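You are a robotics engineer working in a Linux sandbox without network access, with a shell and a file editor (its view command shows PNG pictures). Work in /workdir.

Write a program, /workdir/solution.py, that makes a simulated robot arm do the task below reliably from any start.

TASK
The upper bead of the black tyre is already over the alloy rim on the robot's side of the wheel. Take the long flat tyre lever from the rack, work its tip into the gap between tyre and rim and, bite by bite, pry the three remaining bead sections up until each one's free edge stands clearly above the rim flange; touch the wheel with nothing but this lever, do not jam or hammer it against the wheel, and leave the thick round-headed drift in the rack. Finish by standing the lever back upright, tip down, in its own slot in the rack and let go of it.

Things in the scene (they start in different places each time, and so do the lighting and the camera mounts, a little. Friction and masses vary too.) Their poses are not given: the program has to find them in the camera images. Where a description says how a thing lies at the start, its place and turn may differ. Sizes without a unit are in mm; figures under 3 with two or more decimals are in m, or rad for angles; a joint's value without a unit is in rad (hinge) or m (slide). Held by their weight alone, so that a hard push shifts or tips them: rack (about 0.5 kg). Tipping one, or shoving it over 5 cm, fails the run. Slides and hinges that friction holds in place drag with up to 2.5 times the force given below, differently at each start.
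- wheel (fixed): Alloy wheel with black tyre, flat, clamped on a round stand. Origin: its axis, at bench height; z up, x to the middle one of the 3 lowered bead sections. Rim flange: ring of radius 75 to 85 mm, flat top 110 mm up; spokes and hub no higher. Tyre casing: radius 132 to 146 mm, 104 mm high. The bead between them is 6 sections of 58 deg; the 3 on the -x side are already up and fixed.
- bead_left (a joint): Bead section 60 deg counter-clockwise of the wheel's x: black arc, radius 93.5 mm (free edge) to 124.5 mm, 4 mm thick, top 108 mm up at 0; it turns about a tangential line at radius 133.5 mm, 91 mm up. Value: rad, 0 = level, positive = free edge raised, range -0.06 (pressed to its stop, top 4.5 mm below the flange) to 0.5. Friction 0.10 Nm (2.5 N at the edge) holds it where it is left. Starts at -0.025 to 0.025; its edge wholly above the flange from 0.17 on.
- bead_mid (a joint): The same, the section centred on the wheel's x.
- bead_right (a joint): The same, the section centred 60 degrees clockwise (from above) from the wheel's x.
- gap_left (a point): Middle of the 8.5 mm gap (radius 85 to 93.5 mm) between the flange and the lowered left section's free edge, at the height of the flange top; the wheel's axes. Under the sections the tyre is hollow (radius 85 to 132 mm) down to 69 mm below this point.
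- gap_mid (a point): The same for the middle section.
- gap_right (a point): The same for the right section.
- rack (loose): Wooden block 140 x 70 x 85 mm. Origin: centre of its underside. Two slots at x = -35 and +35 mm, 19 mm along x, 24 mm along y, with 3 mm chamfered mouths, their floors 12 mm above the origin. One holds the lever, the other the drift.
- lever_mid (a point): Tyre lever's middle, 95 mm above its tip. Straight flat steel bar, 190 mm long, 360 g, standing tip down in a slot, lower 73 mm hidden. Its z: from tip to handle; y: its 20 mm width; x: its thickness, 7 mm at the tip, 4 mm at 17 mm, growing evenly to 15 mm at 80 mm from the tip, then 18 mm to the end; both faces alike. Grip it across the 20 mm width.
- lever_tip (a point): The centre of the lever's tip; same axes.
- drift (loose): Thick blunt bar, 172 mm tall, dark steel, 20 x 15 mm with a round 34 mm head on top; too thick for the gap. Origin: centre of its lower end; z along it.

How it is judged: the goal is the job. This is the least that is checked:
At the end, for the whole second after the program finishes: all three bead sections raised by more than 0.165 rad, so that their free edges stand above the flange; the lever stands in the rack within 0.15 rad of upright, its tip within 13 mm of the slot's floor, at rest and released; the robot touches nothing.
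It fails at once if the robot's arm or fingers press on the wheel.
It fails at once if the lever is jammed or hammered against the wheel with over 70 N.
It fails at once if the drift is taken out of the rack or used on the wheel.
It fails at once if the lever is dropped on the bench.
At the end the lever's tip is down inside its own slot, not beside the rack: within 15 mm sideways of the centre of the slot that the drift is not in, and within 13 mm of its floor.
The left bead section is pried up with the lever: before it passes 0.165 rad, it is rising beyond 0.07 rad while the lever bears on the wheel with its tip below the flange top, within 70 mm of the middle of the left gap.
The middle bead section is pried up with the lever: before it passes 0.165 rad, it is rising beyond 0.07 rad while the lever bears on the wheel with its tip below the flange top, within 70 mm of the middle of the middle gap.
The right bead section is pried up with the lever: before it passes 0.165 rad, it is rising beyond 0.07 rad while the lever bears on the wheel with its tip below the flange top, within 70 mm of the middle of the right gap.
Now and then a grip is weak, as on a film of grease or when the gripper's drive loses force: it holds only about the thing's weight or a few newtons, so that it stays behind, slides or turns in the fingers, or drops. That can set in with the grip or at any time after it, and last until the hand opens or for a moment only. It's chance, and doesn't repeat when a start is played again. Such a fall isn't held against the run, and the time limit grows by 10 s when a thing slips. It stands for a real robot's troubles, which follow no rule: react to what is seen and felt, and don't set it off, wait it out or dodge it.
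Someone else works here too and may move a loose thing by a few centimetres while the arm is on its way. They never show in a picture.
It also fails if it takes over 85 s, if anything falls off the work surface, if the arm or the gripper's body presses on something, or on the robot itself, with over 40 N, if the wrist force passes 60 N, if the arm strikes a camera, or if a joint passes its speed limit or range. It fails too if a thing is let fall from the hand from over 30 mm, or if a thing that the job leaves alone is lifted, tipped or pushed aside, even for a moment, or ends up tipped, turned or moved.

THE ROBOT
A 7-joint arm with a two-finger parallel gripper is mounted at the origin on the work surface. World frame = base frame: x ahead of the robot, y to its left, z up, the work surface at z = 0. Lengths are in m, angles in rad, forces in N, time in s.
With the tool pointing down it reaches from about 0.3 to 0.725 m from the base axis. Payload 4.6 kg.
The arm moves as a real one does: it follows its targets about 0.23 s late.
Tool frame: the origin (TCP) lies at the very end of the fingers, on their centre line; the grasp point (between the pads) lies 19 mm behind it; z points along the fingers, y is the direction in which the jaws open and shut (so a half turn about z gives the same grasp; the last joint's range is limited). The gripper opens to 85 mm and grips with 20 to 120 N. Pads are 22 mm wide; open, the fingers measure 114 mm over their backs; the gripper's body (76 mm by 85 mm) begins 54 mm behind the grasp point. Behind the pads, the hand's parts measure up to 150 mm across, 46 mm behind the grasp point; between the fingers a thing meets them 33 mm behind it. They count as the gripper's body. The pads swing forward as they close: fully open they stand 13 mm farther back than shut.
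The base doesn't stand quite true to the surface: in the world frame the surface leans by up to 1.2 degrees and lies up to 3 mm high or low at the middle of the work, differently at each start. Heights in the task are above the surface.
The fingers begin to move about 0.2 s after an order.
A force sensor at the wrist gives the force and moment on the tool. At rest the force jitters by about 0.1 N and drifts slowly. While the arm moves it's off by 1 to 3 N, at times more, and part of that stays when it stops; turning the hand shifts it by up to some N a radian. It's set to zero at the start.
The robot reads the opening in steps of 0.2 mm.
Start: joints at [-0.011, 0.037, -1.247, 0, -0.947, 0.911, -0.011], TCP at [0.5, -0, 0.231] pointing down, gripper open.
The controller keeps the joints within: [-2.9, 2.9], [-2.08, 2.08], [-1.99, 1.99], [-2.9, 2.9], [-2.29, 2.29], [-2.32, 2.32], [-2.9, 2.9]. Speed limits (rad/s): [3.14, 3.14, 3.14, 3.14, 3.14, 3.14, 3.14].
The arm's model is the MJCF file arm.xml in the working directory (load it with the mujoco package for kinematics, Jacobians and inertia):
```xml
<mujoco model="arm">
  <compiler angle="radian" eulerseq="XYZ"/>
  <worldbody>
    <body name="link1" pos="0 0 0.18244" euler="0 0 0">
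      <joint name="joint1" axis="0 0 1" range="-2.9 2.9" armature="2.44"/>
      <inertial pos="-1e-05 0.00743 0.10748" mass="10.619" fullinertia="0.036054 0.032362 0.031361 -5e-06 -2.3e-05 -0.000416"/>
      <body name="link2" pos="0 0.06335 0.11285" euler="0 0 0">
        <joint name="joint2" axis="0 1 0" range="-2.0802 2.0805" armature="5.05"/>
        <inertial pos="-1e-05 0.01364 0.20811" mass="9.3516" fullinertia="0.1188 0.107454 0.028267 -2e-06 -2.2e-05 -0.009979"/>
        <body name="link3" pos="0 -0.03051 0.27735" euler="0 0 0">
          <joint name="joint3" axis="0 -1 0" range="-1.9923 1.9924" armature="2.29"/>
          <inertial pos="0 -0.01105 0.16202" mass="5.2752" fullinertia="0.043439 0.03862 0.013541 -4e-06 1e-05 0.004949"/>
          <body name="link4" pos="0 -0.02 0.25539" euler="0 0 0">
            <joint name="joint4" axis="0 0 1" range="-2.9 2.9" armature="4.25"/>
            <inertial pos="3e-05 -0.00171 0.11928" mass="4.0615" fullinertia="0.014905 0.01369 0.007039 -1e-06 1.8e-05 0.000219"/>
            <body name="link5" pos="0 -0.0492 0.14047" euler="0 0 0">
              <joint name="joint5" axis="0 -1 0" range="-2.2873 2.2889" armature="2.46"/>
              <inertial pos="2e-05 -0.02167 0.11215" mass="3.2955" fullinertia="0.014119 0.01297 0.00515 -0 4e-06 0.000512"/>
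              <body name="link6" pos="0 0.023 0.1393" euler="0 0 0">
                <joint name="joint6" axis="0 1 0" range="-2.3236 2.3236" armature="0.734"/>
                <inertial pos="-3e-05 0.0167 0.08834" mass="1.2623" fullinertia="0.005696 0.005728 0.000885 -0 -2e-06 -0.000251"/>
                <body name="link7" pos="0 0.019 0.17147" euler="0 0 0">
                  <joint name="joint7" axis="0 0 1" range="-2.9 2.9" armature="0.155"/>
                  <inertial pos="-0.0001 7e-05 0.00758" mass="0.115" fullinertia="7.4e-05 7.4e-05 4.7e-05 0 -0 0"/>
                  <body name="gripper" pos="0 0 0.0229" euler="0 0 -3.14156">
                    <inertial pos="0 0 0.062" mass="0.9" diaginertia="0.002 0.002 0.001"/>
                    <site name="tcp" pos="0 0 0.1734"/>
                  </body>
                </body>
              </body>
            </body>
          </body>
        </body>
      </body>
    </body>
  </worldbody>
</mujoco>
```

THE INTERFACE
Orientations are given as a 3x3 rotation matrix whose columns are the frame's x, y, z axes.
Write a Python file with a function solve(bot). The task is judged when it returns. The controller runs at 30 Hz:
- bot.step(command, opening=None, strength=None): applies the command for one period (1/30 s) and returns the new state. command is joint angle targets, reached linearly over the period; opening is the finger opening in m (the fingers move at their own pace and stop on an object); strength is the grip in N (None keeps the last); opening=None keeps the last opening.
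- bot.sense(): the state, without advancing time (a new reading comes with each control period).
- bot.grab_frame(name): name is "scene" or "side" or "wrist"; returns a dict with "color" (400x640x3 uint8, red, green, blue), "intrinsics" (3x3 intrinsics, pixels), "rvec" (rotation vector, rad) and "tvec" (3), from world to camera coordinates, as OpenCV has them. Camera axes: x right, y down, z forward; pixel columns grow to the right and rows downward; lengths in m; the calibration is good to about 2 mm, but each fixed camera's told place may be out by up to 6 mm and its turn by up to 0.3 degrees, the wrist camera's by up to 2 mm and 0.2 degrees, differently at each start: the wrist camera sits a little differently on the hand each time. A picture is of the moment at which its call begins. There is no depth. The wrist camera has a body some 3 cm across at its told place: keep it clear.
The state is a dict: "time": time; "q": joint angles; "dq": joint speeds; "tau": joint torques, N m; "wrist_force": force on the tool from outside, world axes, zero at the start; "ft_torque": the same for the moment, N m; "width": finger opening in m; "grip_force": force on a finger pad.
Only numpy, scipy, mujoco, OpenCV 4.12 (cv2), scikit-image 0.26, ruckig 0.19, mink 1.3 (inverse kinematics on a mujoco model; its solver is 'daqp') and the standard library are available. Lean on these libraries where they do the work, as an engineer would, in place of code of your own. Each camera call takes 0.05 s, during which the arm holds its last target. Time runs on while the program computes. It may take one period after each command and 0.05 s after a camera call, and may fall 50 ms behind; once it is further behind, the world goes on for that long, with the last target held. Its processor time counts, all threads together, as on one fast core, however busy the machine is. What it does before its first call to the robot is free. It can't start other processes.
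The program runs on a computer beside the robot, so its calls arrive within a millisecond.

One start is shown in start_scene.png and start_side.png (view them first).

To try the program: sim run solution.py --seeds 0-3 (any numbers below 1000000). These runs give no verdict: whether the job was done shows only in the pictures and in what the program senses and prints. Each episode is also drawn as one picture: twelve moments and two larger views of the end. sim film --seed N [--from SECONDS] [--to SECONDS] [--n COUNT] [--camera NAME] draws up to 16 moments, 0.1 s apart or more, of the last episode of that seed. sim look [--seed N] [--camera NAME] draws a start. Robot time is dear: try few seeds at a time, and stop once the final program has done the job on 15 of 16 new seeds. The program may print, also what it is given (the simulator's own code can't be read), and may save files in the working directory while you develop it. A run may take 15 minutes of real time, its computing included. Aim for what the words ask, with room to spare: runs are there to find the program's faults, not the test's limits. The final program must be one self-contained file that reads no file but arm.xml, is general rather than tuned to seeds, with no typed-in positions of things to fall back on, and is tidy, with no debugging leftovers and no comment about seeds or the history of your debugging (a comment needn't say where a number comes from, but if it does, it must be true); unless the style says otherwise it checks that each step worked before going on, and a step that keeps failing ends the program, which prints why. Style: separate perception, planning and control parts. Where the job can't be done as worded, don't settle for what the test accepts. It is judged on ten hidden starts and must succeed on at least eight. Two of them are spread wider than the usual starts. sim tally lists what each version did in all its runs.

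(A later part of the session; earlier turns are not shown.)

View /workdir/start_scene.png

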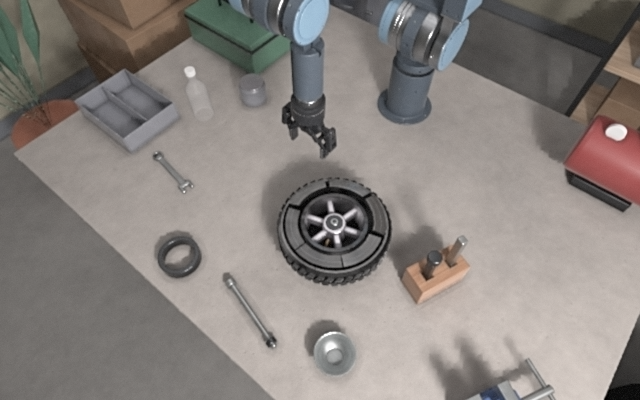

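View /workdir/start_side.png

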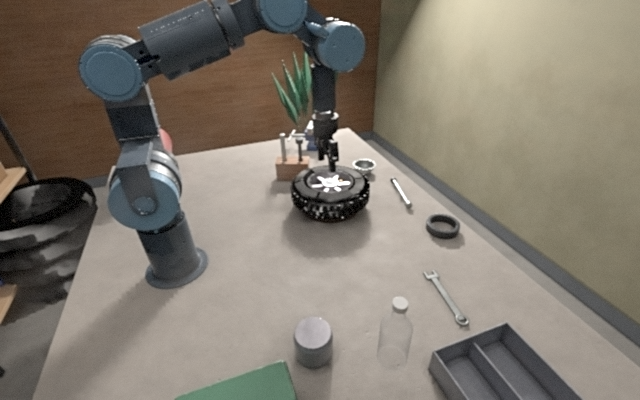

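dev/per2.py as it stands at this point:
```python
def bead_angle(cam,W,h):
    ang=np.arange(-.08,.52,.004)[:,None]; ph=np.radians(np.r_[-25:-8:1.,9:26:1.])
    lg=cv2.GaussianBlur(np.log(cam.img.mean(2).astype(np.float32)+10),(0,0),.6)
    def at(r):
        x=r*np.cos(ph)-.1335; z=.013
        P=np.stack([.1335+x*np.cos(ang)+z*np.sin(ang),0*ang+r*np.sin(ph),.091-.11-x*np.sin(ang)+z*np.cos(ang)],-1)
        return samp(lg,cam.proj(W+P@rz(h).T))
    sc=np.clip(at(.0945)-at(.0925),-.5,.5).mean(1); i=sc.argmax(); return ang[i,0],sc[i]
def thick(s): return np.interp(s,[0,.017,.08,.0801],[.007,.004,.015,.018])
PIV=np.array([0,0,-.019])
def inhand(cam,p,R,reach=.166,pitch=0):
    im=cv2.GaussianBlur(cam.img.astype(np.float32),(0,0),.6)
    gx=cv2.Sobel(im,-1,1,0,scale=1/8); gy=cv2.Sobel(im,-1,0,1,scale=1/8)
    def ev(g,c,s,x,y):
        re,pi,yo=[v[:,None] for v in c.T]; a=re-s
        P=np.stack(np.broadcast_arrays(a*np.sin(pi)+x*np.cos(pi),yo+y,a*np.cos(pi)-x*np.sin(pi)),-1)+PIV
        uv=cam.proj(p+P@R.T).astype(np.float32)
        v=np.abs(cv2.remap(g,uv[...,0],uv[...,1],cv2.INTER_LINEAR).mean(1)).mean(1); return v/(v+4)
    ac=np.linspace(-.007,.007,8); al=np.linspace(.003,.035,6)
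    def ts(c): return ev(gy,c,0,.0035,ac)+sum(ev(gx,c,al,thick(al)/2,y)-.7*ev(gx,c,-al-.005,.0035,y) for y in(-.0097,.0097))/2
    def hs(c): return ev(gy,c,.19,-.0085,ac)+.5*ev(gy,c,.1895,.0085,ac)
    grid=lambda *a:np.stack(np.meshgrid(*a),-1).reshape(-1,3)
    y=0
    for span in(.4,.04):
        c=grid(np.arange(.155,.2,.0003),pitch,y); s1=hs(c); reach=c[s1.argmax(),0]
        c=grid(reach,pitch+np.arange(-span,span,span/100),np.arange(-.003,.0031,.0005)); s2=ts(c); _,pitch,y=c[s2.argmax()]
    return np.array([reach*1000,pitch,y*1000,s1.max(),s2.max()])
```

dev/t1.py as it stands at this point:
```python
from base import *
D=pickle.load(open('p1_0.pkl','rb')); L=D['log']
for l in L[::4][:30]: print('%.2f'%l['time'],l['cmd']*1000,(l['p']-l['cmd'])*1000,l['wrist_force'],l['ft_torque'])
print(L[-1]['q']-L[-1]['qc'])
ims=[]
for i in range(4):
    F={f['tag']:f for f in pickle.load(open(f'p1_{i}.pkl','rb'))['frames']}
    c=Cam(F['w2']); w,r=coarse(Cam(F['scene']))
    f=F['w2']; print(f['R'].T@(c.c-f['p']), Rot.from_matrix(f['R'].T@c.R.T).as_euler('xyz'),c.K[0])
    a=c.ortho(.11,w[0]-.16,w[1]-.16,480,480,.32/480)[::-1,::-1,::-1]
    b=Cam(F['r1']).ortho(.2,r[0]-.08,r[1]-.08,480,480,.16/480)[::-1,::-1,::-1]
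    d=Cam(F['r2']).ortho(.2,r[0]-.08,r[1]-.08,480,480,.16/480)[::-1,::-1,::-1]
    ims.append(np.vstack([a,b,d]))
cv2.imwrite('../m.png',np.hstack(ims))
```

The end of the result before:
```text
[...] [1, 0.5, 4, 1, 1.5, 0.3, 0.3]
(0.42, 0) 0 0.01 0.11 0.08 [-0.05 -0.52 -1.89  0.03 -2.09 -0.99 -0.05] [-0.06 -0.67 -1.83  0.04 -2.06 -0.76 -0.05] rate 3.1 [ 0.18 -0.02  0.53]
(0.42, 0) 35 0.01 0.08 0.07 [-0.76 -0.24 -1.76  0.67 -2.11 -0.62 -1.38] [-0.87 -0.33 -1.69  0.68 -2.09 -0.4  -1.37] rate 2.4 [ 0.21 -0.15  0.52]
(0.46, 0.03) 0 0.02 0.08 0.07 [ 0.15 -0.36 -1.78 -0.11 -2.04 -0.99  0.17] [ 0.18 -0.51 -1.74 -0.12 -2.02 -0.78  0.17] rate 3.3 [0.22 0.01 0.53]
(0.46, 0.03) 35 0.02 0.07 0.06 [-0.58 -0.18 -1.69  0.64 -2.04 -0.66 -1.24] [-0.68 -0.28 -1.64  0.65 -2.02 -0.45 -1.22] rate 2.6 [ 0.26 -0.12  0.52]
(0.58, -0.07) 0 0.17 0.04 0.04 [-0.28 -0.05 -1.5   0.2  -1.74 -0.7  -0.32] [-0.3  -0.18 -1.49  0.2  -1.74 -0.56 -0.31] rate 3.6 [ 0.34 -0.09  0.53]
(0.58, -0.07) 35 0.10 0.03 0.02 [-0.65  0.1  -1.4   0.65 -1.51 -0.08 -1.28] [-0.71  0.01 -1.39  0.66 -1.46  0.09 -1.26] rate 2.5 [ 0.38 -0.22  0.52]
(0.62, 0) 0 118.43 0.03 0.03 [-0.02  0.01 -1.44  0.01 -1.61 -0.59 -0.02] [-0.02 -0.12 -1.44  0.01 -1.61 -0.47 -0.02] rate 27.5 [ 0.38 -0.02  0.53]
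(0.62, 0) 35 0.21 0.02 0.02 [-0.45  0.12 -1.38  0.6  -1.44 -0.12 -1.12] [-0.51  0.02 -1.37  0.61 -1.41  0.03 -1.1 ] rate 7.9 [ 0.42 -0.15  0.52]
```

```bash
cd /workdir/dev; python - <<'E'
s=open('per2.py').read()
s=s.replace("    y=0\n","    if dbg: return ev,ac,grid\n    y=0\n").replace("pitch=0):","pitch=0,dbg=0):")
s=s.replace('''    def at(r):
        x=r*np.cos(ph)-.1335; z=.013''','''    def at(r,z=.013):
        x=r*np.cos(ph)-.1335''').replace("np.clip(at(.0945)-at(.0925),-.5,.5).mean(1)","np.median(at(.0943)-at(.0927),axis=1)")
open('per2.py','w').write(s)
E
cat > t8.py <<'E'
exec(open('base.py').read()+open('per.py').read()+open('per2.py').read())
rows=[]
for fn,w in(('p2_0.pkl',[.576,0]),('p3_0.pkl',[.462,.03])):
  for f in pickle.load(open(fn,'rb'))['frames']:
    if f['tag'] in('h1','h2','h8','h9','w2','w1'):
        c=Cam(f); ev,ac,grid=inhand(c,f['p'],f['R'],dbg=1)
        im=c.img.astype(np.float32).mean(2); gy=np.abs(cv2.Sobel(cv2.GaussianBlur(im,(0,0),.6),-1,0,1,scale=1/8))
        if f['tag']!='w1': rows.append(cv2.resize(c.img[255:365,320:390,::-1],None,fx=2.5,fy=2.5))
        W,wy,q,*_=fit_wheel(c,np.array(w))
        if f['tag']=='w1': y0=wy
        print(f['tag'],np.array([bead_angle(c,W,y0+k*np.pi/3) for k in(1,0,-1,2,-2)]).T.ravel().round(2))
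cv2.imwrite('../m.png',np.hstack(rows))
for i in range(4):
    F={f['tag']:f for f in pickle.load(open(f'p1_{i}.pkl','rb'))['frames']}
    w,r=coarse(Cam(F['scene']))
    for t in('w1','w2'):
        c=Cam(F[t]); W,wy,*_=fit_wheel(c,w); print(i,t,np.array([bead_angle(c,W,wy+k*np.pi/3) for k in(1,0,-1,2,-2)]).T.ravel().round(2))
E
python t8.py
```

View /workdir/m.png

```text
w1 [-0.01 -0.01 -0.01  0.31  0.31  1.3   1.08  1.35  0.87  1.08]
h1 [ 0.47 -0.02  0.32  0.32 -0.02  0.81  0.6   0.07  0.72  0.  ]
h2 [-0.02 -0.04 -0.01  0.36  0.3   0.68  0.88  0.98  0.17  0.5 ]
w1 [-0.02 -0.04 -0.02  0.32  0.32  0.98  0.84  0.72  0.57  0.56]
h1 [0.11 0.   0.01 0.27 0.38 0.41 0.53 0.28 0.32 0.07]
h2 [-0.03 -0.   -0.01  0.33  0.37  0.7   0.68  0.44  0.8   0.01]
h8 [ 0.19 -0.03 -0.02  0.32 -0.02  0.56  0.86  0.35  0.53  0.02]
h9 [ 0.22 -0.01 -0.01  0.34  0.46  0.62  0.62  0.41  0.76  0.  ]
h2 [0.21 0.   0.01 0.34 0.34 1.03 0.81 0.72 0.32 0.21]
h8 [ 0.18  0.24 -0.03  0.29  0.3   0.86  0.52  0.55  0.13  0.07]
h9 [0.22 0.28 0.01 0.32 0.36 0.92 0.74 0.69 0.45 0.19]
w2 [ 0.18  0.24 -0.03  0.32  0.32  0.66  0.62  0.59  0.46  0.37]
0 w1 [-0.02 -0.02 -0.01  0.32  0.31  1.38  0.98  1.32  0.92  1.06]
0 w2 [-0.   -0.03  0.01 -0.05  0.32  1.04  0.95  1.15  0.2   0.59]
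1 w1 [-0.02  0.02  0.01  0.33  0.31  1.27  0.72  1.12  0.93  0.37]
1 w2 [-0.06  0.    0.    0.32  0.32  0.52  0.74  1.15  0.48  0.27]
2 w1 [-0.02 -0.02 -0.02  0.32  0.36  1.01  0.95  0.89  0.53  0.35]
2 w2 [0.   0.04 0.   0.33 0.35 1.16 0.93 0.79 0.35 0.18]
3 w1 [-0.03 -0.02 -0.01  0.31  0.32  1.53  1.3   1.19  0.98  0.61]
3 w2 [-0.03 -0.08 -0.02  0.33  0.32  0.88  0.79  1.05  0.29  0.62]
```

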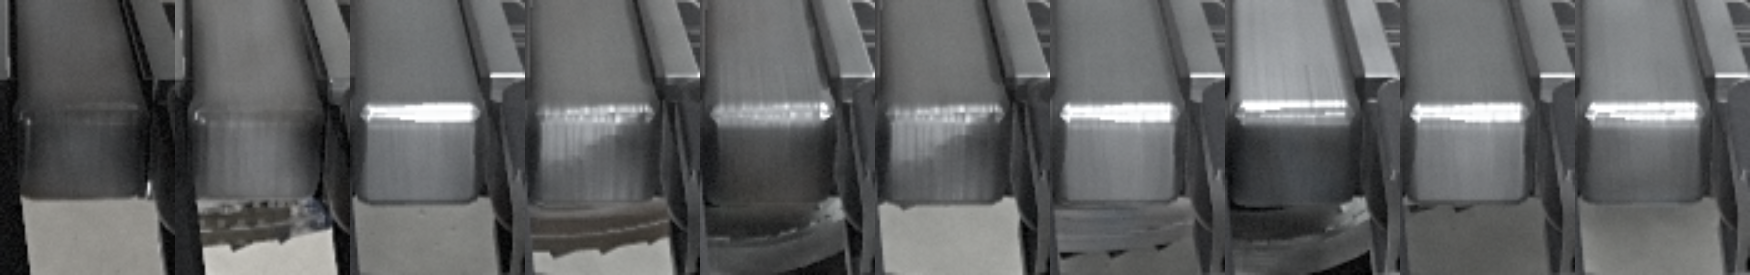

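```bash
cd /workdir; cat > solution.py <<'E'
"""Pry three tyre bead sections over the rim flange with the lever from the rack.

Four parts: perception (pictures to poses), planning (poses to lever poses and
paths), control (paths to joint targets, with force guards), and the job, which
orders the steps and checks each of them.  Units are m, rad, N and s.
"""
from dataclasses import dataclass

import cv2
import mink
import mujoco
import numpy as np
import ruckig
from scipy.ndimage import gaussian_filter1d, map_coordinates
from scipy.optimize import least_squares
from scipy.spatial.transform import Rotation

# Wheel
FLANGE_RADIUS = 0.085
FLANGE_HEIGHT = 0.110
BEAD_EDGE_RADIUS = 0.0935
BEAD_HINGE_RADIUS = 0.1335
BEAD_HINGE_HEIGHT = 0.091
BEAD_UNDERSIDE = 0.013          # above the hinge line
SECTIONS = {"left": np.pi / 3, "middle": 0.0, "right": -np.pi / 3}
RAISED_ENOUGH = 0.23            # the edge clears the flange at 0.17

# Rack and lever
RACK_HALF = (0.070, 0.035)
RACK_HEIGHT = 0.085
SLOT_OFFSET = 0.035
SLOT_DEPTH = 0.073
LEVER_LENGTH = 0.190
LEVER_ABOVE_RACK = LEVER_LENGTH - SLOT_DEPTH
TIP_HALF = 0.0035

# Hand
PAD_CENTRE = np.array([0.0, 0.0, -0.019])       # in the tool frame
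GRIP_DEPTH = 0.024                              # lever left above the pad centre
APPROACH_OPENING = 0.055
GRIP_FORCE = 120.0

DT = 1 / 30
UP = np.array([0.0, 0.0, 1.0])
DOWNWARD = np.diag([1.0, -1.0, -1.0])


class Setback(Exception):
    """A step did not work; the message says why."""


class LeverLost(Setback):
    """The fingers have closed on nothing."""


def rot_y(angle):
    return Rotation.from_rotvec([0.0, angle, 0.0]).as_matrix()


def rot_z(angle):
    return Rotation.from_rotvec([0.0, 0.0, angle]).as_matrix()


def radial(heading):
    """Horizontal unit vector(s) at the given heading(s)."""
    return np.stack([np.cos(heading), np.sin(heading), np.zeros_like(heading)], -1)


def half_thickness(from_tip):
    return np.interp(from_tip, [0.0, 0.017, 0.080], [0.007, 0.004, 0.015]) / 2


@dataclass
class Rack:
    top: np.ndarray             # centre of the top face
    heading: float

    def at(self, x, y=0.0, z=0.0):
        return self.top + rot_z(self.heading) @ [x, y, z]

    def offset_from(self, other):
        """The larger shift of its two ends, seen from above."""
        return max(np.linalg.norm((self.at(x) - other.at(x))[:2])
                   for x in (-RACK_HALF[0], RACK_HALF[0]))


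@dataclass
class Grip:
    """How the lever sits between the pads, as the wrist camera sees it."""
    reach: float = LEVER_LENGTH - GRIP_DEPTH    # pad centre to tip
    pitch: float = 0.0                          # about the jaw axis
    side: float = 0.0                           # along the jaw axis

    @property
    def tip(self):
        return PAD_CENTRE + rot_y(self.pitch) @ [0.0, self.side, self.reach]


# --------------------------------------------------------------------------
# Perception
# --------------------------------------------------------------------------

class Picture:
    """One colour image with its camera's calibration."""

    def __init__(self, frame):
        self.rgb = frame["color"].astype(np.float32)
        self.intrinsics = np.asarray(frame["intrinsics"], float)
        self.rotation = cv2.Rodrigues(np.asarray(frame["rvec"], float))[0]
        self.eye = -self.rotation.T @ np.ravel(frame["tvec"])
        self.grey = cv2.transform(self.rgb, np.full((1, 3), 1 / 3))

    def project(self, points):
        pixels = (points - self.eye) @ (self.intrinsics @ self.rotation).T
        return pixels[..., :2] / pixels[..., 2:]

    def sample(self, channel, points):
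        pixels = self.project(points)
        return map_coordinates(channel, [pixels[..., 1], pixels[..., 0]], order=1, mode="nearest")

    def slide_to_height(self, points, height):
        """Move points along their sight lines to the given height(s)."""
        rays = points - self.eye
        return self.eye + rays * ((height - self.eye[2]) / rays[:, 2])[:, None]

    def plan_view(self, centre, half_size, pitch, heading=0.0):
        """A level patch as seen from above, and the world point of each pixel."""
        x, y = np.meshgrid(*(np.arange(-h, h + pitch / 2, pitch) for h in half_size), indexing="ij")
        points = centre + np.stack([x, y, np.zeros_like(x)], -1) @ rot_z(heading).T
        pixels = self.project(points).astype(np.float32)
        return cv2.remap(self.rgb, pixels, None, cv2.INTER_LINEAR, borderValue=(128,) * 3), points

    def falling_edges(self, channel, points, normals, reach):
        """For each point, the sharpest fall of the channel along its normal."""
        step = 0.00025
        offsets = np.arange(-reach, reach + step / 2, step)
        profiles = self.sample(channel, points[:, None] + offsets[:, None] * normals[:, None])
        slopes = gaussian_filter1d(profiles, 0.0006 / step, axis=1, order=1, mode="nearest")
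        return points + offsets[slopes.argmin(1), None] * normals


def best_match(image, points, template, method=cv2.TM_CCORR):
    """World point and score of a template's best place in a plan view."""
    scores = cv2.matchTemplate(image.astype(np.float32), template.astype(np.float32), method)
    row, col = np.unravel_index(scores.argmax(), scores.shape)
    return points[row + template.shape[0] // 2, col + template.shape[1] // 2], scores.max()


def ring_template(pitch, positive, negative):
    """Mean over one ring of radii minus the mean over a ring outside it."""
    n = int(negative[1] / pitch) + 1
    radius = pitch * np.hypot(*np.mgrid[-n:n + 1, -n:n + 1])
    inner, outer = ((radius > low) & (radius < high) for low, high in (positive, negative))
    return inner / inner.sum() - outer / outer.sum()


def wood_outline(view, points):
    """Plan points of the wooden patch whose area is nearest to the rack's."""
    red, green, blue = np.moveaxis(view, -1, 0)
    mask = ((red - blue) > 0.11 * (view.sum(2) + 30)) & (green - blue > 0.15 * (red - blue))
    pitch = np.linalg.norm(points[0, 1] - points[0, 0])
    mask = cv2.morphologyEx(mask.astype(np.uint8), cv2.MORPH_OPEN, np.ones((2, 2)))
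    mask = cv2.morphologyEx(mask, cv2.MORPH_CLOSE, np.ones((int(0.015 / pitch) | 1,) * 2))
    count, labels, stats, _ = cv2.connectedComponentsWithStats(mask)
    if count < 2:
        raise Setback("no wooden rack in the picture")
    areas = stats[1:, cv2.CC_STAT_AREA] * pitch ** 2
    return points[labels == 1 + np.abs(np.log(areas / (4 * np.prod(RACK_HALF)))).argmin()]


def survey_bench(picture):
    """Rough tops of the wheel and the rack, searched over the arm's reach."""
    centre, half_size, pitch = np.array([0.5, 0.0, 0.0]), (0.4, 0.65), 0.005
    view, points = picture.plan_view(centre + FLANGE_HEIGHT * UP, half_size, pitch)
    dark = view.max(2) < 0.65 * np.median(view.max(2))
    wheel, _ = best_match(dark, points, ring_template(pitch, (0.09, 0.14), (0.17, 0.19)))
    view, points = picture.plan_view(centre + 0.7 * RACK_HEIGHT * UP, half_size, pitch)
    distance = np.linalg.norm(points[..., :2], axis=2)
    view[(distance < 0.28) | (distance > 0.82)] = 128
    return wheel, np.append(wood_outline(view, points).mean(0)[:2], RACK_HEIGHT)


def find_flange(picture, guess):
    """Centre of the bright flange inside its dark gap, within 6 cm of the guess."""
    pitch = 0.002
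    view, points = picture.plan_view(guess, (0.155, 0.155), pitch)
    template = ring_template(pitch, (0.078, 0.084), (0.086, 0.092))
    return fit_flange(picture, best_match(np.log(view.mean(2) + 10), points, template)[0])


def fit_flange(picture, centre):
    """Refine the centre of the flange top from the flange's outer edge."""
    normals = radial(np.radians(np.arange(0.0, 360.0, 2.0)))
    for reach in (0.005, 0.0025):
        edge = picture.falling_edges(picture.grey, centre + FLANGE_RADIUS * normals, normals, reach)
        fit = least_squares(
            lambda c: np.linalg.norm(picture.slide_to_height(edge, c[2]) - c, axis=1) - FLANGE_RADIUS,
            centre, loss="cauchy", f_scale=0.0004, x_scale=0.001)
        centre = fit.x
    if np.mean(np.abs(fit.fun) < 0.0007) < 0.4:
        raise Setback("the rim flange is not where it was expected")
    return centre


def wheel_heading(picture, centre):
    """Direction of the middle lowered section: narrow gap, a seam 30 deg to each side."""
    headings = np.radians(np.arange(-180.0, 180.0, 0.5))
    rings = centre + radial(headings)[:, None] * np.linspace(0.097, 0.120, 24)[:, None]
    polar = np.log(picture.sample(picture.grey, rings) + 10)
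    across = polar.mean(1)
    seam = np.clip((np.roll(across, 5) + np.roll(across, -5)) / 2 - across, 0.0, 0.6)
    lowered = sum(np.roll(polar[:, :4].mean(1), k) for k in range(-178, 179)) / 357
    score = np.roll(seam, 60) + np.roll(seam, -60) + 3 * (lowered - np.roll(lowered, 360))
    score[np.cos(headings) < 0] = -np.inf       # the raised half faces the robot
    return headings[score.argmax()]


def bead_angle(picture, centre, heading):
    """A section's angle, from its free edge as seen from inside the rim."""
    angles = np.arange(-0.08, 0.52, 0.004)[:, None]
    along = np.radians(np.r_[-25.0:-8.0, 9.0:26.0])     # the lever hides the middle

    def brightness(radius):
        arm = BEAD_HINGE_RADIUS - radius * np.cos(along)
        x = BEAD_HINGE_RADIUS - arm * np.cos(angles) + BEAD_UNDERSIDE * np.sin(angles)
        z = BEAD_HINGE_HEIGHT + arm * np.sin(angles) + BEAD_UNDERSIDE * np.cos(angles)
        local = np.stack(np.broadcast_arrays(x, radius * np.sin(along), z - FLANGE_HEIGHT), -1)
        return np.log(picture.sample(picture.grey, centre + local @ rot_z(heading).T) + 10)

    contrast = brightness(BEAD_EDGE_RADIUS + 0.0008) - brightness(BEAD_EDGE_RADIUS - 0.0008)
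    return angles[np.median(contrast, axis=1).argmax(), 0]


def rack_silhouette(eye):
    """Points and outward normals of the rack's outline, seen from eye (rack frame)."""
    points, normals = [], []
    for axis in (0, 1):
        run = np.arange(0.005 - RACK_HALF[1 - axis], RACK_HALF[1 - axis] - 0.004, 0.003)
        for sign in (-1, 1):
            normal = sign * np.eye(3)[axis]
            drop = RACK_HEIGHT if eye @ normal > RACK_HALF[axis] else 0.0
            points.append(RACK_HALF[axis] * normal + np.outer(run, np.eye(3)[1 - axis]) - drop * UP)
            normals.append(np.tile(normal, (len(run), 1)))
    return np.vstack(points), np.vstack(normals)


def fit_rack(picture, rack):
    """Refine a rack pose on its outline; also returns the share of outline found."""
    warmth = picture.rgb[..., 0] - picture.rgb[..., 2]
    for reach in (0.012, 0.005, 0.003):
        turn = rot_z(rack.heading)
        points, normals = rack_silhouette(turn.T @ (picture.eye - rack.top))
        edge = picture.falling_edges(warmth, rack.top + points @ turn.T, normals @ turn.T, reach)

        def misfit(pose):
            local = (picture.slide_to_height(edge, pose[2] + points[:, 2]) - pose[:3]) @ rot_z(pose[3])
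            return ((local - points) * normals).sum(1)

        fit = least_squares(misfit, np.append(rack.top, rack.heading), loss="cauchy",
                            f_scale=0.0006, x_scale=[0.001, 0.001, 0.001, 0.01], max_nfev=15)
        rack = Rack(fit.x[:3], fit.x[3])
    found, ends = np.abs(fit.fun) < 0.001, normals[:, 0] != 0
    return rack, min(found[ends].mean(), found[~ends].mean())


def find_rack(picture, near):
    """The rack's pose within some 8 cm of a point at the height of its top."""
    outline = wood_outline(*picture.plan_view(near, (0.16, 0.16), 0.002))
    centre, (length, width), angle = cv2.minAreaRect(outline[:, :2].astype(np.float32))
    heading = (np.radians(angle + 90 * (width > length)) + np.pi / 2) % np.pi - np.pi / 2
    rack, share = fit_rack(picture, Rack(np.append(centre, near[2]), heading))
    if share < 0.4 or abs(rack.top[2] - near[2]) > 0.02:
        raise Setback("the rack's outline is unclear")
    return rack


def find_lever_top(picture, rack, slot_x):
    """Centre and match score of a small bright steel rectangle above a slot."""
    view, points = picture.plan_view(rack.at(slot_x, 0.0, LEVER_ABOVE_RACK), (0.030, 0.022),
                                     0.0005, rack.heading)
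    template = np.pad(np.ones((35, 39)), 6)
    return best_match(np.minimum(view[..., 2], 150), points, template, cv2.TM_CCOEFF_NORMED)


class LeverInHand:
    """Scores guesses (reach, pitch, side) of the held lever against its edges."""
    ACROSS = np.linspace(-0.007, 0.007, 8)
    ALONG = np.linspace(0.003, 0.035, 6)

    def __init__(self, picture, tool_position, tool_rotation):
        self.picture, self.position, self.rotation = picture, tool_position, tool_rotation
        smooth = cv2.GaussianBlur(picture.rgb, (0, 0), 0.6)
        self.du = cv2.Sobel(smooth, -1, 1, 0, scale=1 / 8)
        self.dv = cv2.Sobel(smooth, -1, 0, 1, scale=1 / 8)

    @staticmethod
    def _guesses(reach, pitch, side):
        return np.stack(np.meshgrid(reach, pitch, side), -1).reshape(-1, 3)

    def _evidence(self, gradient, guesses, from_tip, x, y):
        """0 to 1: how clearly an edge runs through these points of the lever."""
        reach, pitch, side = guesses.T[..., None]
        sin, cos, z = np.sin(pitch), np.cos(pitch), reach - from_tip
        local = np.stack(np.broadcast_arrays(z * sin + x * cos, side + y, z * cos - x * sin), -1)
        pixels = self.picture.project(self.position + (PAD_CENTRE + local) @ self.rotation.T)
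        values = cv2.remap(gradient, pixels.astype(np.float32), None, cv2.INTER_LINEAR)
        strength = np.abs(values.mean(1)).mean(1)
        return strength / (strength + 4)

    def _top_score(self, guesses):
        return (self._evidence(self.dv, guesses, LEVER_LENGTH, -0.0085, self.ACROSS)
                + 0.5 * self._evidence(self.dv, guesses, LEVER_LENGTH - 0.0005, 0.0085, self.ACROSS))

    def _tip_score(self, guesses):
        score = self._evidence(self.dv, guesses, 0.0, TIP_HALF, self.ACROSS)
        for y in (-0.0097, 0.0097):     # the long edges run up to the tip and stop there
            score += 0.5 * self._evidence(self.du, guesses, self.ALONG, half_thickness(self.ALONG), y)
            score -= 0.35 * self._evidence(self.du, guesses, -0.005 - self.ALONG, TIP_HALF, y)
        return score

    def reach(self, grip):
        """Pad centre to tip, from the lever's top end alone."""
        guesses = self._guesses(np.arange(0.155, 0.205, 0.0003), grip.pitch, grip.side)
        return guesses[self._top_score(guesses).argmax(), 0]

    def measure(self, grip):
        """The whole grip; needs a plain background behind the tip."""
        for span in (0.4, 0.05):
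            guesses = self._guesses(self.reach(grip), grip.pitch + np.linspace(-span, span, 161),
                                    np.linspace(-0.004, 0.004, 13))
            grip = Grip(*guesses[self._tip_score(guesses).argmax()])
        return grip

    def still_at(self, grip):
        """Whether the lever's top end shows where the grip says it is."""
        guesses = self._guesses(grip.reach + np.linspace(-0.0015, 0.0015, 11), grip.pitch, grip.side)
        return self._top_score(guesses).max() > 0.6


# --------------------------------------------------------------------------
# Planning
# --------------------------------------------------------------------------

def pointing_down(heading, tilt=0.0):
    """Orientation with z down and x at the heading; tilt swings z towards x."""
    return rot_z(heading) @ rot_y(-tilt) @ DOWNWARD


def straight_path(start, end):
    """Path from 0 to 1 between two poses, and its length (turning counts too)."""
    (p0, r0), (p1, r1) = start, end
    turn = Rotation.from_matrix(r0.T @ r1).as_rotvec()
    length = max(np.linalg.norm(p1 - p0), 0.22 * np.linalg.norm(turn), 1e-5)
    return lambda u: (p0 + u * (p1 - p0), r0 @ Rotation.from_rotvec(u * turn).as_matrix()), length


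def time_profile(speed, acceleration):
    """Jerk-limited timing of a path from 0 to 1."""
    request, trajectory = ruckig.InputParameter(1), ruckig.Trajectory(1)
    request.current_position, request.target_position = [0.0], [1.0]
    request.max_velocity, request.max_acceleration = [speed], [acceleration]
    request.max_jerk = [8 * acceleration]
    ruckig.Ruckig(1).calculate(request, trajectory)
    return trajectory


def camera_above(point, heading, mount):
    """Tool pose that has the wrist camera look straight down from a point."""
    offset, axis = mount
    rotation = pointing_down(heading, np.arctan2(-axis[0], axis[2]))
    return point - rotation @ offset, rotation


def grasp_plan(rack, slot_x, lever_top):
    """Tool pose on the lever's handle, the grip that gives, and the lever's axis.

    The lever leans on the mouth of its slot.  The hand follows that lean only
    when it is towards the robot, since the other way would cost reach.
    """
    overhang = (lever_top - rack.at(slot_x)) @ radial(rack.heading)
    lean = (overhang - np.clip(overhang, -0.0026, 0.0026)) / LEVER_ABOVE_RACK
    axis = -pointing_down(rack.heading, -lean)[:, 2]
    hand_tilt = max(-lean, 0.0)
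    rotation = pointing_down(rack.heading, hand_tilt)
    position = lever_top - GRIP_DEPTH * axis - rotation @ PAD_CENTRE
    return (position, rotation), Grip(pitch=-lean - hand_tilt), axis


def beside_rack(rack, slot_x, wheel):
    """Lever pose over bare bench between rack and wheel, with the rack in view."""
    side = np.sign((wheel - rack.top) @ radial(rack.heading + np.pi / 2))
    return rack.at(slot_x, 0.072 * side, 0.060), pointing_down(rack.heading)


class Bite:
    """Lever poses for one section, about the flange's outer corner as fulcrum."""
    TILT = np.radians(35.0)     # more would fold the arm against its limits
    FIRST_DEPTH = 0.034         # the blade still fits the gap upright
    FULL_DEPTH = 0.048
    LIFT_DEPTH = 0.038
    LIFT = 0.0145               # lever's centre line off the fulcrum at the end
    EXIT_LIFT = 0.0105          # lets the tip pass between flange and raised edge

    def __init__(self, fulcrum, heading):
        self.fulcrum, self.heading = fulcrum, heading

    def pose(self, tilt, depth, lift):
        rotation = pointing_down(self.heading, tilt)
        return self.fulcrum + rotation @ [lift, 0.0, depth], rotation

    def inserted(self):
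        return self.pose(0.0, self.FIRST_DEPTH, TIP_HALF + 0.0003)

    def rock(self, u):
        """Swing the handle over the hub, bearing on the flange."""
        return self.pose(u * self.TILT, self.FIRST_DEPTH, TIP_HALF + 0.0003 * max(1 - 4 * u, 0))

    def wedged(self):
        return self.pose(self.TILT, self.FULL_DEPTH, half_thickness(self.FULL_DEPTH))

    def lifted(self, extra):
        return self.pose(self.TILT, self.LIFT_DEPTH, self.LIFT + extra)

    def exit(self, u):
        """Ease off the bead, then draw the lever out along its length."""
        lift = self.EXIT_LIFT + (self.LIFT - self.EXIT_LIFT) * max(1 - 2 * u, 0)
        return self.pose(self.TILT, self.LIFT_DEPTH - u * (self.LIFT_DEPTH + 0.010), lift)


# --------------------------------------------------------------------------
# Control
# --------------------------------------------------------------------------

class Arm:
    """Moves the working point: the TCP, or the lever's tip while it is held."""
    LEAD = 0.125                # cancels the slower part of the servo lag
    JOINT_SPEED = 1.7           # paths slow down to keep below this
    SENSOR_TO_TCP = 0.1734
    WEIGHT_MOMENT = (0.70, 1.48)                # N m when level: empty, with lever
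    GIVE = np.array([0.004, 0.001, 0.0])        # m/s per N along the lever's axes

    def __init__(self, bot):
        self.bot = bot
        model = mujoco.MjModel.from_xml_path("arm.xml")
        self.model, self.data = model, mujoco.MjData(model)
        self.configuration = mink.Configuration(model)
        self.pose_task = mink.FrameTask("tcp", "site", position_cost=1.0, orientation_cost=0.3)
        self.posture_task = mink.PostureTask(model, 2e-3 * np.array([1, 1, 2.4, 1, 1, 0.8, 0.3]))
        self.limits = [mink.ConfigurationLimit(model, min_distance_from_limits=0.06),
                       mink.VelocityLimit(model, {f"joint{i}": 1.15 for i in range(1, 8)})]
        self.state = bot.sense()
        self.q = np.array(self.state["q"])
        self.posture_task.set_target(self.q)
        self.joint_speed = 0.0
        self.recent = [self.state]
        self.hold(None)
        self.tare()

    # Kinematics

    def tool_pose(self, q=None):
        self.data.qpos[:] = self.state["q"] if q is None else q
        mujoco.mj_kinematics(self.model, self.data)
        return self.data.site_xpos[0].copy(), self.data.site_xmat[0].reshape(3, 3).copy()

    def pose(self, q=None):
        position, rotation = self.tool_pose(q)
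        return position + rotation @ self.offset, rotation @ self.turn

    def hold(self, grip):
        """Make the tip of the lever in this grip (None: the TCP) the working point."""
        self.grip = grip
        self.offset, self.turn = (grip.tip, rot_y(grip.pitch)) if grip else (np.zeros(3), np.eye(3))
        self.target = self.pose(self.q)

    # Force

    def _wrench(self, state):
        axis = self.tool_pose(state["q"])[1][:, 2]
        weight = self.WEIGHT_MOMENT[self.grip is not None] * np.cross(UP, axis)
        return np.array([state["wrist_force"], state["ft_torque"] - weight])

    def tare(self):
        self.zero = np.mean([self._wrench(state) for state in self.recent], axis=0)

    def load(self):
        """Force on the working point; sideways from the moment, which drifts less."""
        force, moment = self._wrench(self.state) - self.zero
        axis = self.tool_pose()[1][:, 2]
        return np.cross(moment, axis) / (self.SENSOR_TO_TCP + self.offset[2]) + axis * (axis @ force)

    def over(self, limit):
        """A guard that stops a move when the load passes the limit."""
        return lambda: np.linalg.norm(self.load()) > limit

    # Motion

    def step(self, pose, **fingers):
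        position, rotation = self.target = pose
        rotation = rotation @ self.turn.T
        self.pose_task.set_target(mink.SE3.from_rotation_and_translation(
            mink.SO3.from_matrix(rotation), position - rotation @ self.offset))
        self.configuration.update(self.q)
        for _ in range(2):
            velocity = mink.solve_ik(self.configuration, [self.pose_task, self.posture_task], DT,
                                     "daqp", damping=2e-5, limits=self.limits)
            self.configuration.integrate_inplace(velocity, DT)
        q = self.configuration.q
        velocity = (q - self.q) / DT
        self.q, self.joint_speed = q, np.abs(velocity).max()
        self._send(q + self.LEAD * velocity, **fingers)

    def _send(self, command, **fingers):
        self.state = self.bot.step(command, **fingers)
        self.recent = self.recent[-3:] + [self.state]

    def halt(self):
        """Stop where the arm is now, pulling back the motion still on its way."""
        here = np.array(self.state["q"])
        recoil = np.clip(2.0 * (here - self.q), -0.02, 0.02)
        self.q, self.target = here, self.pose()
        self._send(here + recoil)

    def follow(self, path, speed, acceleration, guard=None, compliant=False):
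        """Run a path from 0 to 1; returns False if the guard stopped it."""
        profile = time_profile(speed, acceleration)
        clock, pace, shift = 0.0, 1.0, np.zeros(3)
        while clock < profile.duration:
            pace = np.clip(pace * self.JOINT_SPEED / max(self.joint_speed, 1e-3), 0.25, min(1.0, pace + 0.1))
            clock = min(clock + pace * DT, profile.duration)
            position, rotation = path(profile.at_time(clock)[0][0])
            if compliant:
                load = rotation.T @ self.load()
                shift += rotation @ (self.GIVE * np.clip(load - np.clip(load, -0.6, 0.6), -5, 5)) * DT
            self.step((position + shift, rotation))
            if self.grip and self.state["width"] < 0.012:
                self.halt()
                raise LeverLost("the lever has left the fingers")
            if guard and guard():
                self.halt()
                return False
        return True

    def move(self, pose, speed=0.4, acceleration=1.0, **options):
        path, length = straight_path(self.target, pose)
        return self.follow(path, speed / length, acceleration / length, **options)

    def shift(self, vector, speed, acceleration=0.5, **options):
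        return self.move((self.target[0] + vector, self.target[1]), speed, acceleration, **options)

    def travel(self, pose, speed=0.4):
        """A move through free air, which must not touch anything."""
        if not self.move(pose, speed, guard=self.over(9.0)):
            raise Setback("touched something on the way")

    def settle(self, tolerance=0.0005):
        for _ in range(20):
            self.step(self.target)
            if np.linalg.norm(self.pose()[0] - self.target[0]) < tolerance:
                return
        if np.linalg.norm(self.pose()[0] - self.target[0]) > 0.005:
            raise Setback("the arm cannot reach its target")

    def wait(self, seconds, **fingers):
        for _ in range(round(seconds / DT)):
            self.step(self.target, **fingers)

    def work_fingers(self, opening, done):
        """Order an opening and wait for done(state); returns whether that came."""
        for _ in range(45):
            self.step(self.target, opening=opening, strength=GRIP_FORCE)
            if done(self.state):
                return True
        return False

    def look(self, camera="wrist"):
        return Picture(self.bot.grab_frame(camera))


# --------------------------------------------------------------------------
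# The job
# --------------------------------------------------------------------------

def retry(step, tries):
    for remaining in reversed(range(tries)):
        try:
            return step()
        except Setback as why:
            if not remaining:
                raise
            print(f"{why}; trying again")


class Job:
    VIEW_HEIGHT = 0.33          # wrist camera above what it measures
    HOVER = 0.010               # lever tip above the flange, inside the rim
    CLEAR = 0.035               # lever tip above the flange, to cross raised beads

    def __init__(self, bot):
        self.arm = Arm(bot)
        self.pending = dict(SECTIONS)
        self.extra_lift = 0.0
        self.mount = self.wheel = self.heading = self.rack = self.slot_x = None
        self.rack_near = self.flange_height = None

    def run(self):
        self.survey()
        retry(self.take_lever, 4)
        for _ in range(5):
            try:
                self.pry_pending()
                break
            except LeverLost:
                raise
            except Setback as why:
                print(f"{why}; checking the grip")
                self.renew_grip_if_slipped()
        self.leave_wheel()
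        retry(self.stow_lever, 3)
        self.check_stowed()
        if self.pending:
            raise Setback(f"could not raise these sections: {', '.join(self.pending)}")

    # Looking

    def view_from_above(self, point, heading):
        self.arm.travel(camera_above(point + self.VIEW_HEIGHT * UP, heading, self.mount))
        self.arm.settle()
        return self.arm.look()

    def lever_view(self, picture):
        return LeverInHand(picture, *self.arm.tool_pose())

    def survey(self):
        picture, (position, rotation) = self.arm.look(), self.arm.tool_pose()
        self.mount = rotation.T @ (picture.eye - position), rotation.T @ picture.rotation[2]
        wheel, self.rack_near = survey_bench(self.arm.look("scene"))
        picture = self.view_from_above(wheel, 0.0)
        self.wheel = find_flange(picture, wheel)
        self.heading = wheel_heading(picture, self.wheel)

    def locate_rack(self, picture):
        self.rack = find_rack(picture, self.rack_near)
        self.rack_near = self.rack.top

    def confirm_rack(self, picture):
        rack, share = fit_rack(picture, self.rack)
        if share < 0.25 or rack.offset_from(self.rack) > 0.003:
            raise Setback("the rack has moved")

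    def locate_lever(self):
        """Find the rack and the top end of the lever standing in it."""
        if self.slot_x is None:
            picture = self.view_from_above(self.rack_near, 0.0)
            self.locate_rack(picture)
            self.slot_x = max((-SLOT_OFFSET, SLOT_OFFSET),
                              key=lambda x: find_lever_top(picture, self.rack, x)[1])
        for _ in range(3):
            slot = self.rack.at(self.slot_x)
            picture = self.view_from_above(slot, self.rack.heading)
            self.locate_rack(picture)
            if np.linalg.norm(self.rack.at(self.slot_x) - slot) < 0.012:
                break
        top, score = find_lever_top(picture, self.rack, self.slot_x)
        if score < 0.45:
            raise Setback("the lever is not to be seen in its slot")
        return top

    # Taking the lever

    def take_lever(self):
        arm = self.arm
        arm.wait(DT, opening=APPROACH_OPENING)
        grasp, grip, axis = grasp_plan(*self.grasp_target())
        above = grasp[0] - 0.058 * grasp[1][:, 2], grasp[1]
        try:
            for pose, speed in ((above, 0.4), (grasp, 0.12)):
                arm.tare()
                arm.travel(pose, speed)
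                arm.settle(0.001)
                self.confirm_rack(arm.look())
            arm.tare()
            arm.work_fingers(0.0, lambda s: s["grip_force"] > 0.9 * GRIP_FORCE or s["width"] < 0.01)
            if not 0.016 < arm.state["width"] < 0.022 or arm.state["grip_force"] < 0.5 * GRIP_FORCE:
                raise Setback("the fingers have no firm hold on the lever")
            self.lift_lever(grip, axis)
        except Setback:
            self.let_go()
            raise
        arm.travel(beside_rack(self.rack, self.slot_x, self.wheel))
        arm.settle()
        arm.hold(self.lever_view(arm.look()).measure(arm.grip))
        arm.tare()

    def grasp_target(self):
        top = self.locate_lever()
        return self.rack, self.slot_x, top

    def lift_lever(self, grip, axis):
        """Draw the lever out of its slot; set it back down if it lags behind."""
        arm, rise = self.arm, SLOT_DEPTH + 0.022
        arm.hold(grip)
        arm.shift(rise * axis, 0.15, compliant=True)
        arm.settle(0.001)
        slide = self.lever_view(arm.look()).reach(grip) - grip.reach
        if slide > 0.006:
            arm.hold(Grip(grip.reach + slide, grip.pitch))
            self.lower_into_slot()
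            raise Setback("the lever slid in the fingers")

    def let_go(self):
        """Open the hand and raise it clear of the lever's top end."""
        arm = self.arm
        arm.hold(None)
        if not arm.work_fingers(APPROACH_OPENING, lambda s: s["width"] > APPROACH_OPENING - 0.005):
            raise Setback("the fingers do not open")
        rise = self.rack.top[2] + LEVER_ABOVE_RACK + 0.02 - arm.target[0][2]
        arm.shift(max(rise, 0.0) * UP, 0.25, 1.0)
        arm.settle(0.001)
        arm.tare()

    # Prying

    def on_flange(self, heading, height):
        return self.wheel + (FLANGE_RADIUS - 0.004) * radial(heading) + height * UP, pointing_down(heading)

    def pry_pending(self):
        first = self.heading + next(iter(self.pending.values()))
        self.flange_height = self.wheel[2]
        self.arm.travel(self.on_flange(first, self.CLEAR))
        self.look_at_wheel()
        for name, bearing in list(self.pending.items()):
            heading = self.heading + bearing
            self.arm.travel(self.on_flange(heading, self.flange_height - self.wheel[2] + self.HOVER), 0.3)
            self.look_at_wheel()
            self.pry(Bite(self.feel_fulcrum(heading), heading))
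            picture = self.arm.look()
            angle = bead_angle(picture, fit_flange(picture, self.wheel), heading)
            if angle < RAISED_ENOUGH:
                self.extra_lift = min(self.extra_lift + 0.0015, 0.003)
                raise Setback(f"the {name} section stands at only {angle:.2f} rad")
            print(f"{name} section raised to {angle:.2f} rad")
            del self.pending[name]

    def look_at_wheel(self):
        """Check the grip and see the wheel afresh, so camera errors cancel."""
        self.arm.settle(0.001)
        picture = self.arm.look()
        if not self.lever_view(picture).still_at(self.arm.grip):
            raise Setback("the lever seems to have moved in the fingers")
        self.wheel = np.append(fit_flange(picture, self.wheel)[:2], self.wheel[2])

    def feel_fulcrum(self, heading):
        """Touch the flange's top and outer side; ends with the tip in the gap's mouth."""
        arm, outward = self.arm, radial(heading)
        arm.tare()
        if arm.shift(-(self.HOVER + 0.009) * UP, 0.011, guard=lambda: arm.load()[2] > 2.5):
            raise Setback("felt no flange under the tip")
        self.flange_height = top = arm.target[0][2]
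        if top - self.wheel[2] > 0.008:
            raise Setback("the tip met the flange too early")

        for radius in (0.0915, 0.0950):
            arm.shift((top + 0.0015 - arm.target[0][2]) * UP, 0.05)
            arm.shift((radius - (arm.target[0] - self.wheel) @ outward) * outward, 0.06)
            arm.settle(0.0004)
            arm.tare()
            if arm.shift(-0.0029 * UP, 0.012, guard=lambda: arm.load()[2] > 9.0):
                break
        else:
            raise Setback("the tip finds no way down beside the flange")

        def against_flange():
            load = arm.load()
            return load @ outward > 0.6 + 0.5 * max(load[2] - 1.0, 0.0)     # not drag on the bead

        if arm.shift(-0.010 * outward, 0.005, guard=against_flange):
            raise Setback("felt no flange beside the tip")
        return np.append(arm.target[0][:2], top) - TIP_HALF * outward

    def pry(self, bite):
        arm = self.arm
        entered = (arm.shift(-0.006 * UP, 0.014, guard=arm.over(10.0))
                   and arm.move(bite.inserted(), 0.035, 0.3, guard=arm.over(12.0)))
        if not entered:
            raise Setback("the tip does not enter the gap")
        if not arm.follow(bite.rock, 0.75, 1.8, guard=arm.over(22.0)):
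            raise Setback("the lever binds in the gap")
        arm.move(bite.wedged(), 0.014, 0.2, guard=arm.over(16.0))       # as deep as it goes easily
        if not (arm.move(bite.lifted(self.extra_lift), 0.02, 0.2, guard=arm.over(35.0))
                and arm.follow(bite.exit, 1.4, 6.0, guard=arm.over(25.0))):
            raise Setback("the bead does not give")
        arm.settle(0.001)

    def leave_wheel(self):
        """Draw the lever back along its length, giving way sideways, and go to the rack."""
        arm = self.arm
        position, rotation = arm.target
        rise = self.wheel[2] + self.CLEAR - position[2]
        if rise > 0:
            in_gap = rise > self.CLEAR - 0.003
            arm.shift(rise / rotation[2, 2] * rotation[:, 2], 0.05 if in_gap else 0.15, compliant=in_gap)
        arm.travel(beside_rack(self.rack, self.slot_x, self.wheel))
        arm.settle()
        arm.tare()

    def renew_grip_if_slipped(self):
        self.leave_wheel()
        before = self.arm.grip
        self.arm.hold(self.lever_view(self.arm.look()).measure(before))
        if np.linalg.norm(self.arm.grip.tip - before.tip) > 0.003:
            print("the lever has slipped; taking a new grip in the rack")
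            retry(self.stow_lever, 3)
            retry(self.take_lever, 3)

    # Putting the lever back

    def stow_lever(self):
        arm = self.arm
        arm.travel(beside_rack(self.rack, self.slot_x, self.wheel))
        arm.settle()
        picture = arm.look()
        arm.hold(self.lever_view(picture).measure(arm.grip))
        self.locate_rack(picture)
        try:
            arm.travel((self.rack.at(self.slot_x, 0.0, 0.016), pointing_down(self.rack.heading)), 0.2)
            arm.settle()
            picture = arm.look()
            self.confirm_rack(picture)
            if not self.lever_view(picture).still_at(arm.grip):
                raise Setback("the lever seems to have moved in the fingers")
            arm.tare()
            self.lower_into_slot()
        except LeverLost:
            raise
        except Setback:
            arm.shift((self.rack.top[2] + 0.025 - arm.target[0][2]) * UP, 0.1, compliant=True)
            raise
        self.let_go()

    def lower_into_slot(self):
        """Slowly through the mouth, faster down the slot, slowly onto its floor."""
        arm = self.arm
        for depth, speed in ((-0.006, 0.04), (0.005, 0.015), (SLOT_DEPTH - 0.008, 0.07),
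                             (SLOT_DEPTH + 0.008, 0.011)):
            drop = arm.target[0][2] - (self.rack.top[2] - depth)
            if drop > 0 and not arm.shift(-drop * UP, speed, compliant=True,
                                          guard=lambda: arm.load()[2] > 5.5):
                break
        if self.rack.top[2] - arm.target[0][2] < SLOT_DEPTH - 0.010:
            raise Setback("the lever stopped short of the slot's floor")

    def check_stowed(self):
        self.locate_lever()
        print("the lever stands in its slot")


def solve(bot):
    try:
        Job(bot).run()
    except Setback as why:
        print(f"stopped: {why}")
E
cat > dev/wrap.py <<'E'


import pickle, os, time as _t, builtins, sys as _s
_solve=solve
np.set_printoptions(precision=4,suppress=True,linewidth=200)
def _where():
    f=_s._getframe(2); n=[]
    while f:
        if isinstance(f.f_locals.get('self'),Job): n.append(f'{f.f_code.co_name}:{f.f_lineno}')
        f=f.f_back
    return n[0] if n else ''
class _Bot:
    def __init__(s,b): s.b=b; s.log=[]; s.frames=[]; s.st=b.sense(); s.arm=None
    def sense(s): return s.b.sense()
    def step(s,c,**k):
        s.st=s.b.step(c,**k); a=s.arm
        s.log.append(dict(s.st,qc=np.array(c),tag=_where(),cmd=a.target[0],zero=a.zero,grip=None if a.grip is None else (a.grip.reach,a.grip.pitch,a.grip.side))); return s.st
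    def grab_frame(s,n):
        f=s.b.grab_frame(n); p,R=s.arm.tool_pose(); s.frames.append(dict(f,tag=_where(),time=s.st['time'],p=p,R=R,name=n)); return f
_i=Arm.__init__
def _init(s,b): b.arm=s; _i(s,b)
Arm.__init__=_init
def print(*a): builtins.print('%.1f'%_B.st['time'],*a)
_m=LeverInHand.measure
def _meas(s,g):
    r=_m(s,g); print('  grip %.1f %.3f %.1f (was %.1f %.3f)'%(r.reach*1e3,r.pitch,r.side*1e3,g.reach*1e3,g.pitch)); return r
LeverInHand.measure=_meas
_f=Job.feel_fulcrum
def _ff(s,h):
    r=_f(s,h); print('  fulcrum r %.1f dz %.1f'%((r-s.wheel)@radial(h)*1e3,(r[2]-s.wheel[2])*1e3)); return r
Job.feel_fulcrum=_ff
_sv=Job.survey
def _sv2(s): _sv(s); print('  wheel',s.wheel,'%.2f'%s.heading,'rack',s.rack_near[:2])
Job.survey=_sv2
def solve(bot):
    global _B
    _B=_Bot(bot)
    try: _solve(_B)
    finally:
        n='dev/runs/%d.pkl'%(int(_t.time()*100)%10**7); pickle.dump(dict(log=_B.log,frames=_B.frames),open(n,'wb')); print(n)
E
mkdir -p dev/runs; cat > go.sh <<'E'
cd /workdir; cat solution.py dev/wrap.py > devsol.py; sim run devsol.py --seeds $1
E
sh go.sh 0-2
```

```text
seed 0: ran (47.13 s)
  peaks (forces smoothed over 0.04 s; joint_speed as a share of its limit): {'wrist_N': 10.34, 'joint_speed': 0.56}
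  printed:
    0.9   wheel [ 0.576  -0.0021  0.1125] 0.31 rack [0.5743 0.3765]
    7.7   grip 166.4 -0.045 -0.7 (was 166.0 -0.055)
    12.6   fulcrum r 86.2 dz 0.8
    19.4 left section raised to 0.34 rad
    23.8   fulcrum r 85.7 dz 0.0
    30.6 middle section raised to 0.35 rad
    35.0   fulcrum r 85.6 dz -0.8
    41.8 right section raised to 0.41 rad
    44.0   grip 166.1 -0.040 -0.7 (was 166.4 -0.045)
    44.0 the rack's outline is unclear; trying again
    44.2   grip 166.1 -0.040 -0.7 (was 166.1 -0.040)
    44.2 the rack's outline is unclear; trying again
    44.4   grip 166.1 -0.040 -0.7 (was 166.1 -0.040)
    45.8 stopped: the rack has moved
    45.8 dev/runs/2504807.pkl
seed 1: ran (51.58 s)
  peaks (forces smoothed over 0.04 s; joint_speed as a share of its limit): {'wrist_N': 17.05, 'joint_speed': 0.57}
  printed:
    1.0   wheel [0.462 0.03  0.111] 0.17 rack [0.5601 0.362 ]
    7.9   grip 166.7 -0.064 -1.3 (was 166.0 -0.063)
    12.8   fulcrum r 85.1 dz -1.1
    19.1 left section raised to 0.29 rad
    23.6   fulcrum r 85.3 dz -2.0
    30.0 middle section raised to 0.39 rad
    34.5   fulcrum r 85.0 dz -1.4
    41.2 right section raised to 0.31 rad
    43.8   grip 166.7 -0.064 -1.3 (was 166.7 -0.064)
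    50.2 the lever stands in its slot
    50.2 dev/runs/2505152.pkl
seed 2: ran (20.28 s)
  peaks (forces smoothed over 0.04 s; joint_speed as a share of its limit): {'wrist_N': 6.29, 'joint_speed': 0.57}
  printed:
    1.1   wheel [ 0.5583 -0.0686  0.1073] 0.16 rack [0.5891 0.3883]
    8.2   grip 197.6 -0.407 -1.3 (was 166.0 -0.059)
    12.7 felt no flange under the tip; checking the grip
    16.1   grip 164.3 -0.106 2.7 (was 197.6 -0.407)
    16.1 the lever has slipped; taking a new grip in the rack
    17.0   grip 194.0 -0.409 -0.7 (was 164.3 -0.106)
    17.0 the rack's outline is unclear; trying again
    18.1   grip 164.0 -0.112 2.7 (was 194.0 -0.409)
    18.1 the rack's outline is unclear; trying again
    18.9   grip 194.0 -0.411 -0.7 (was 164.0 -0.112)
    18.9 stopped: the rack's outline is unclear
    18.9 dev/runs/2501533.pkl
seed 0 drawn, picture: /workdir/pics/film_11_0.png
seed 1 drawn, picture: /workdir/pics/film_11_1.png
seed 2 drawn, picture: /workdir/pics/film_11_2.png
3 run
```

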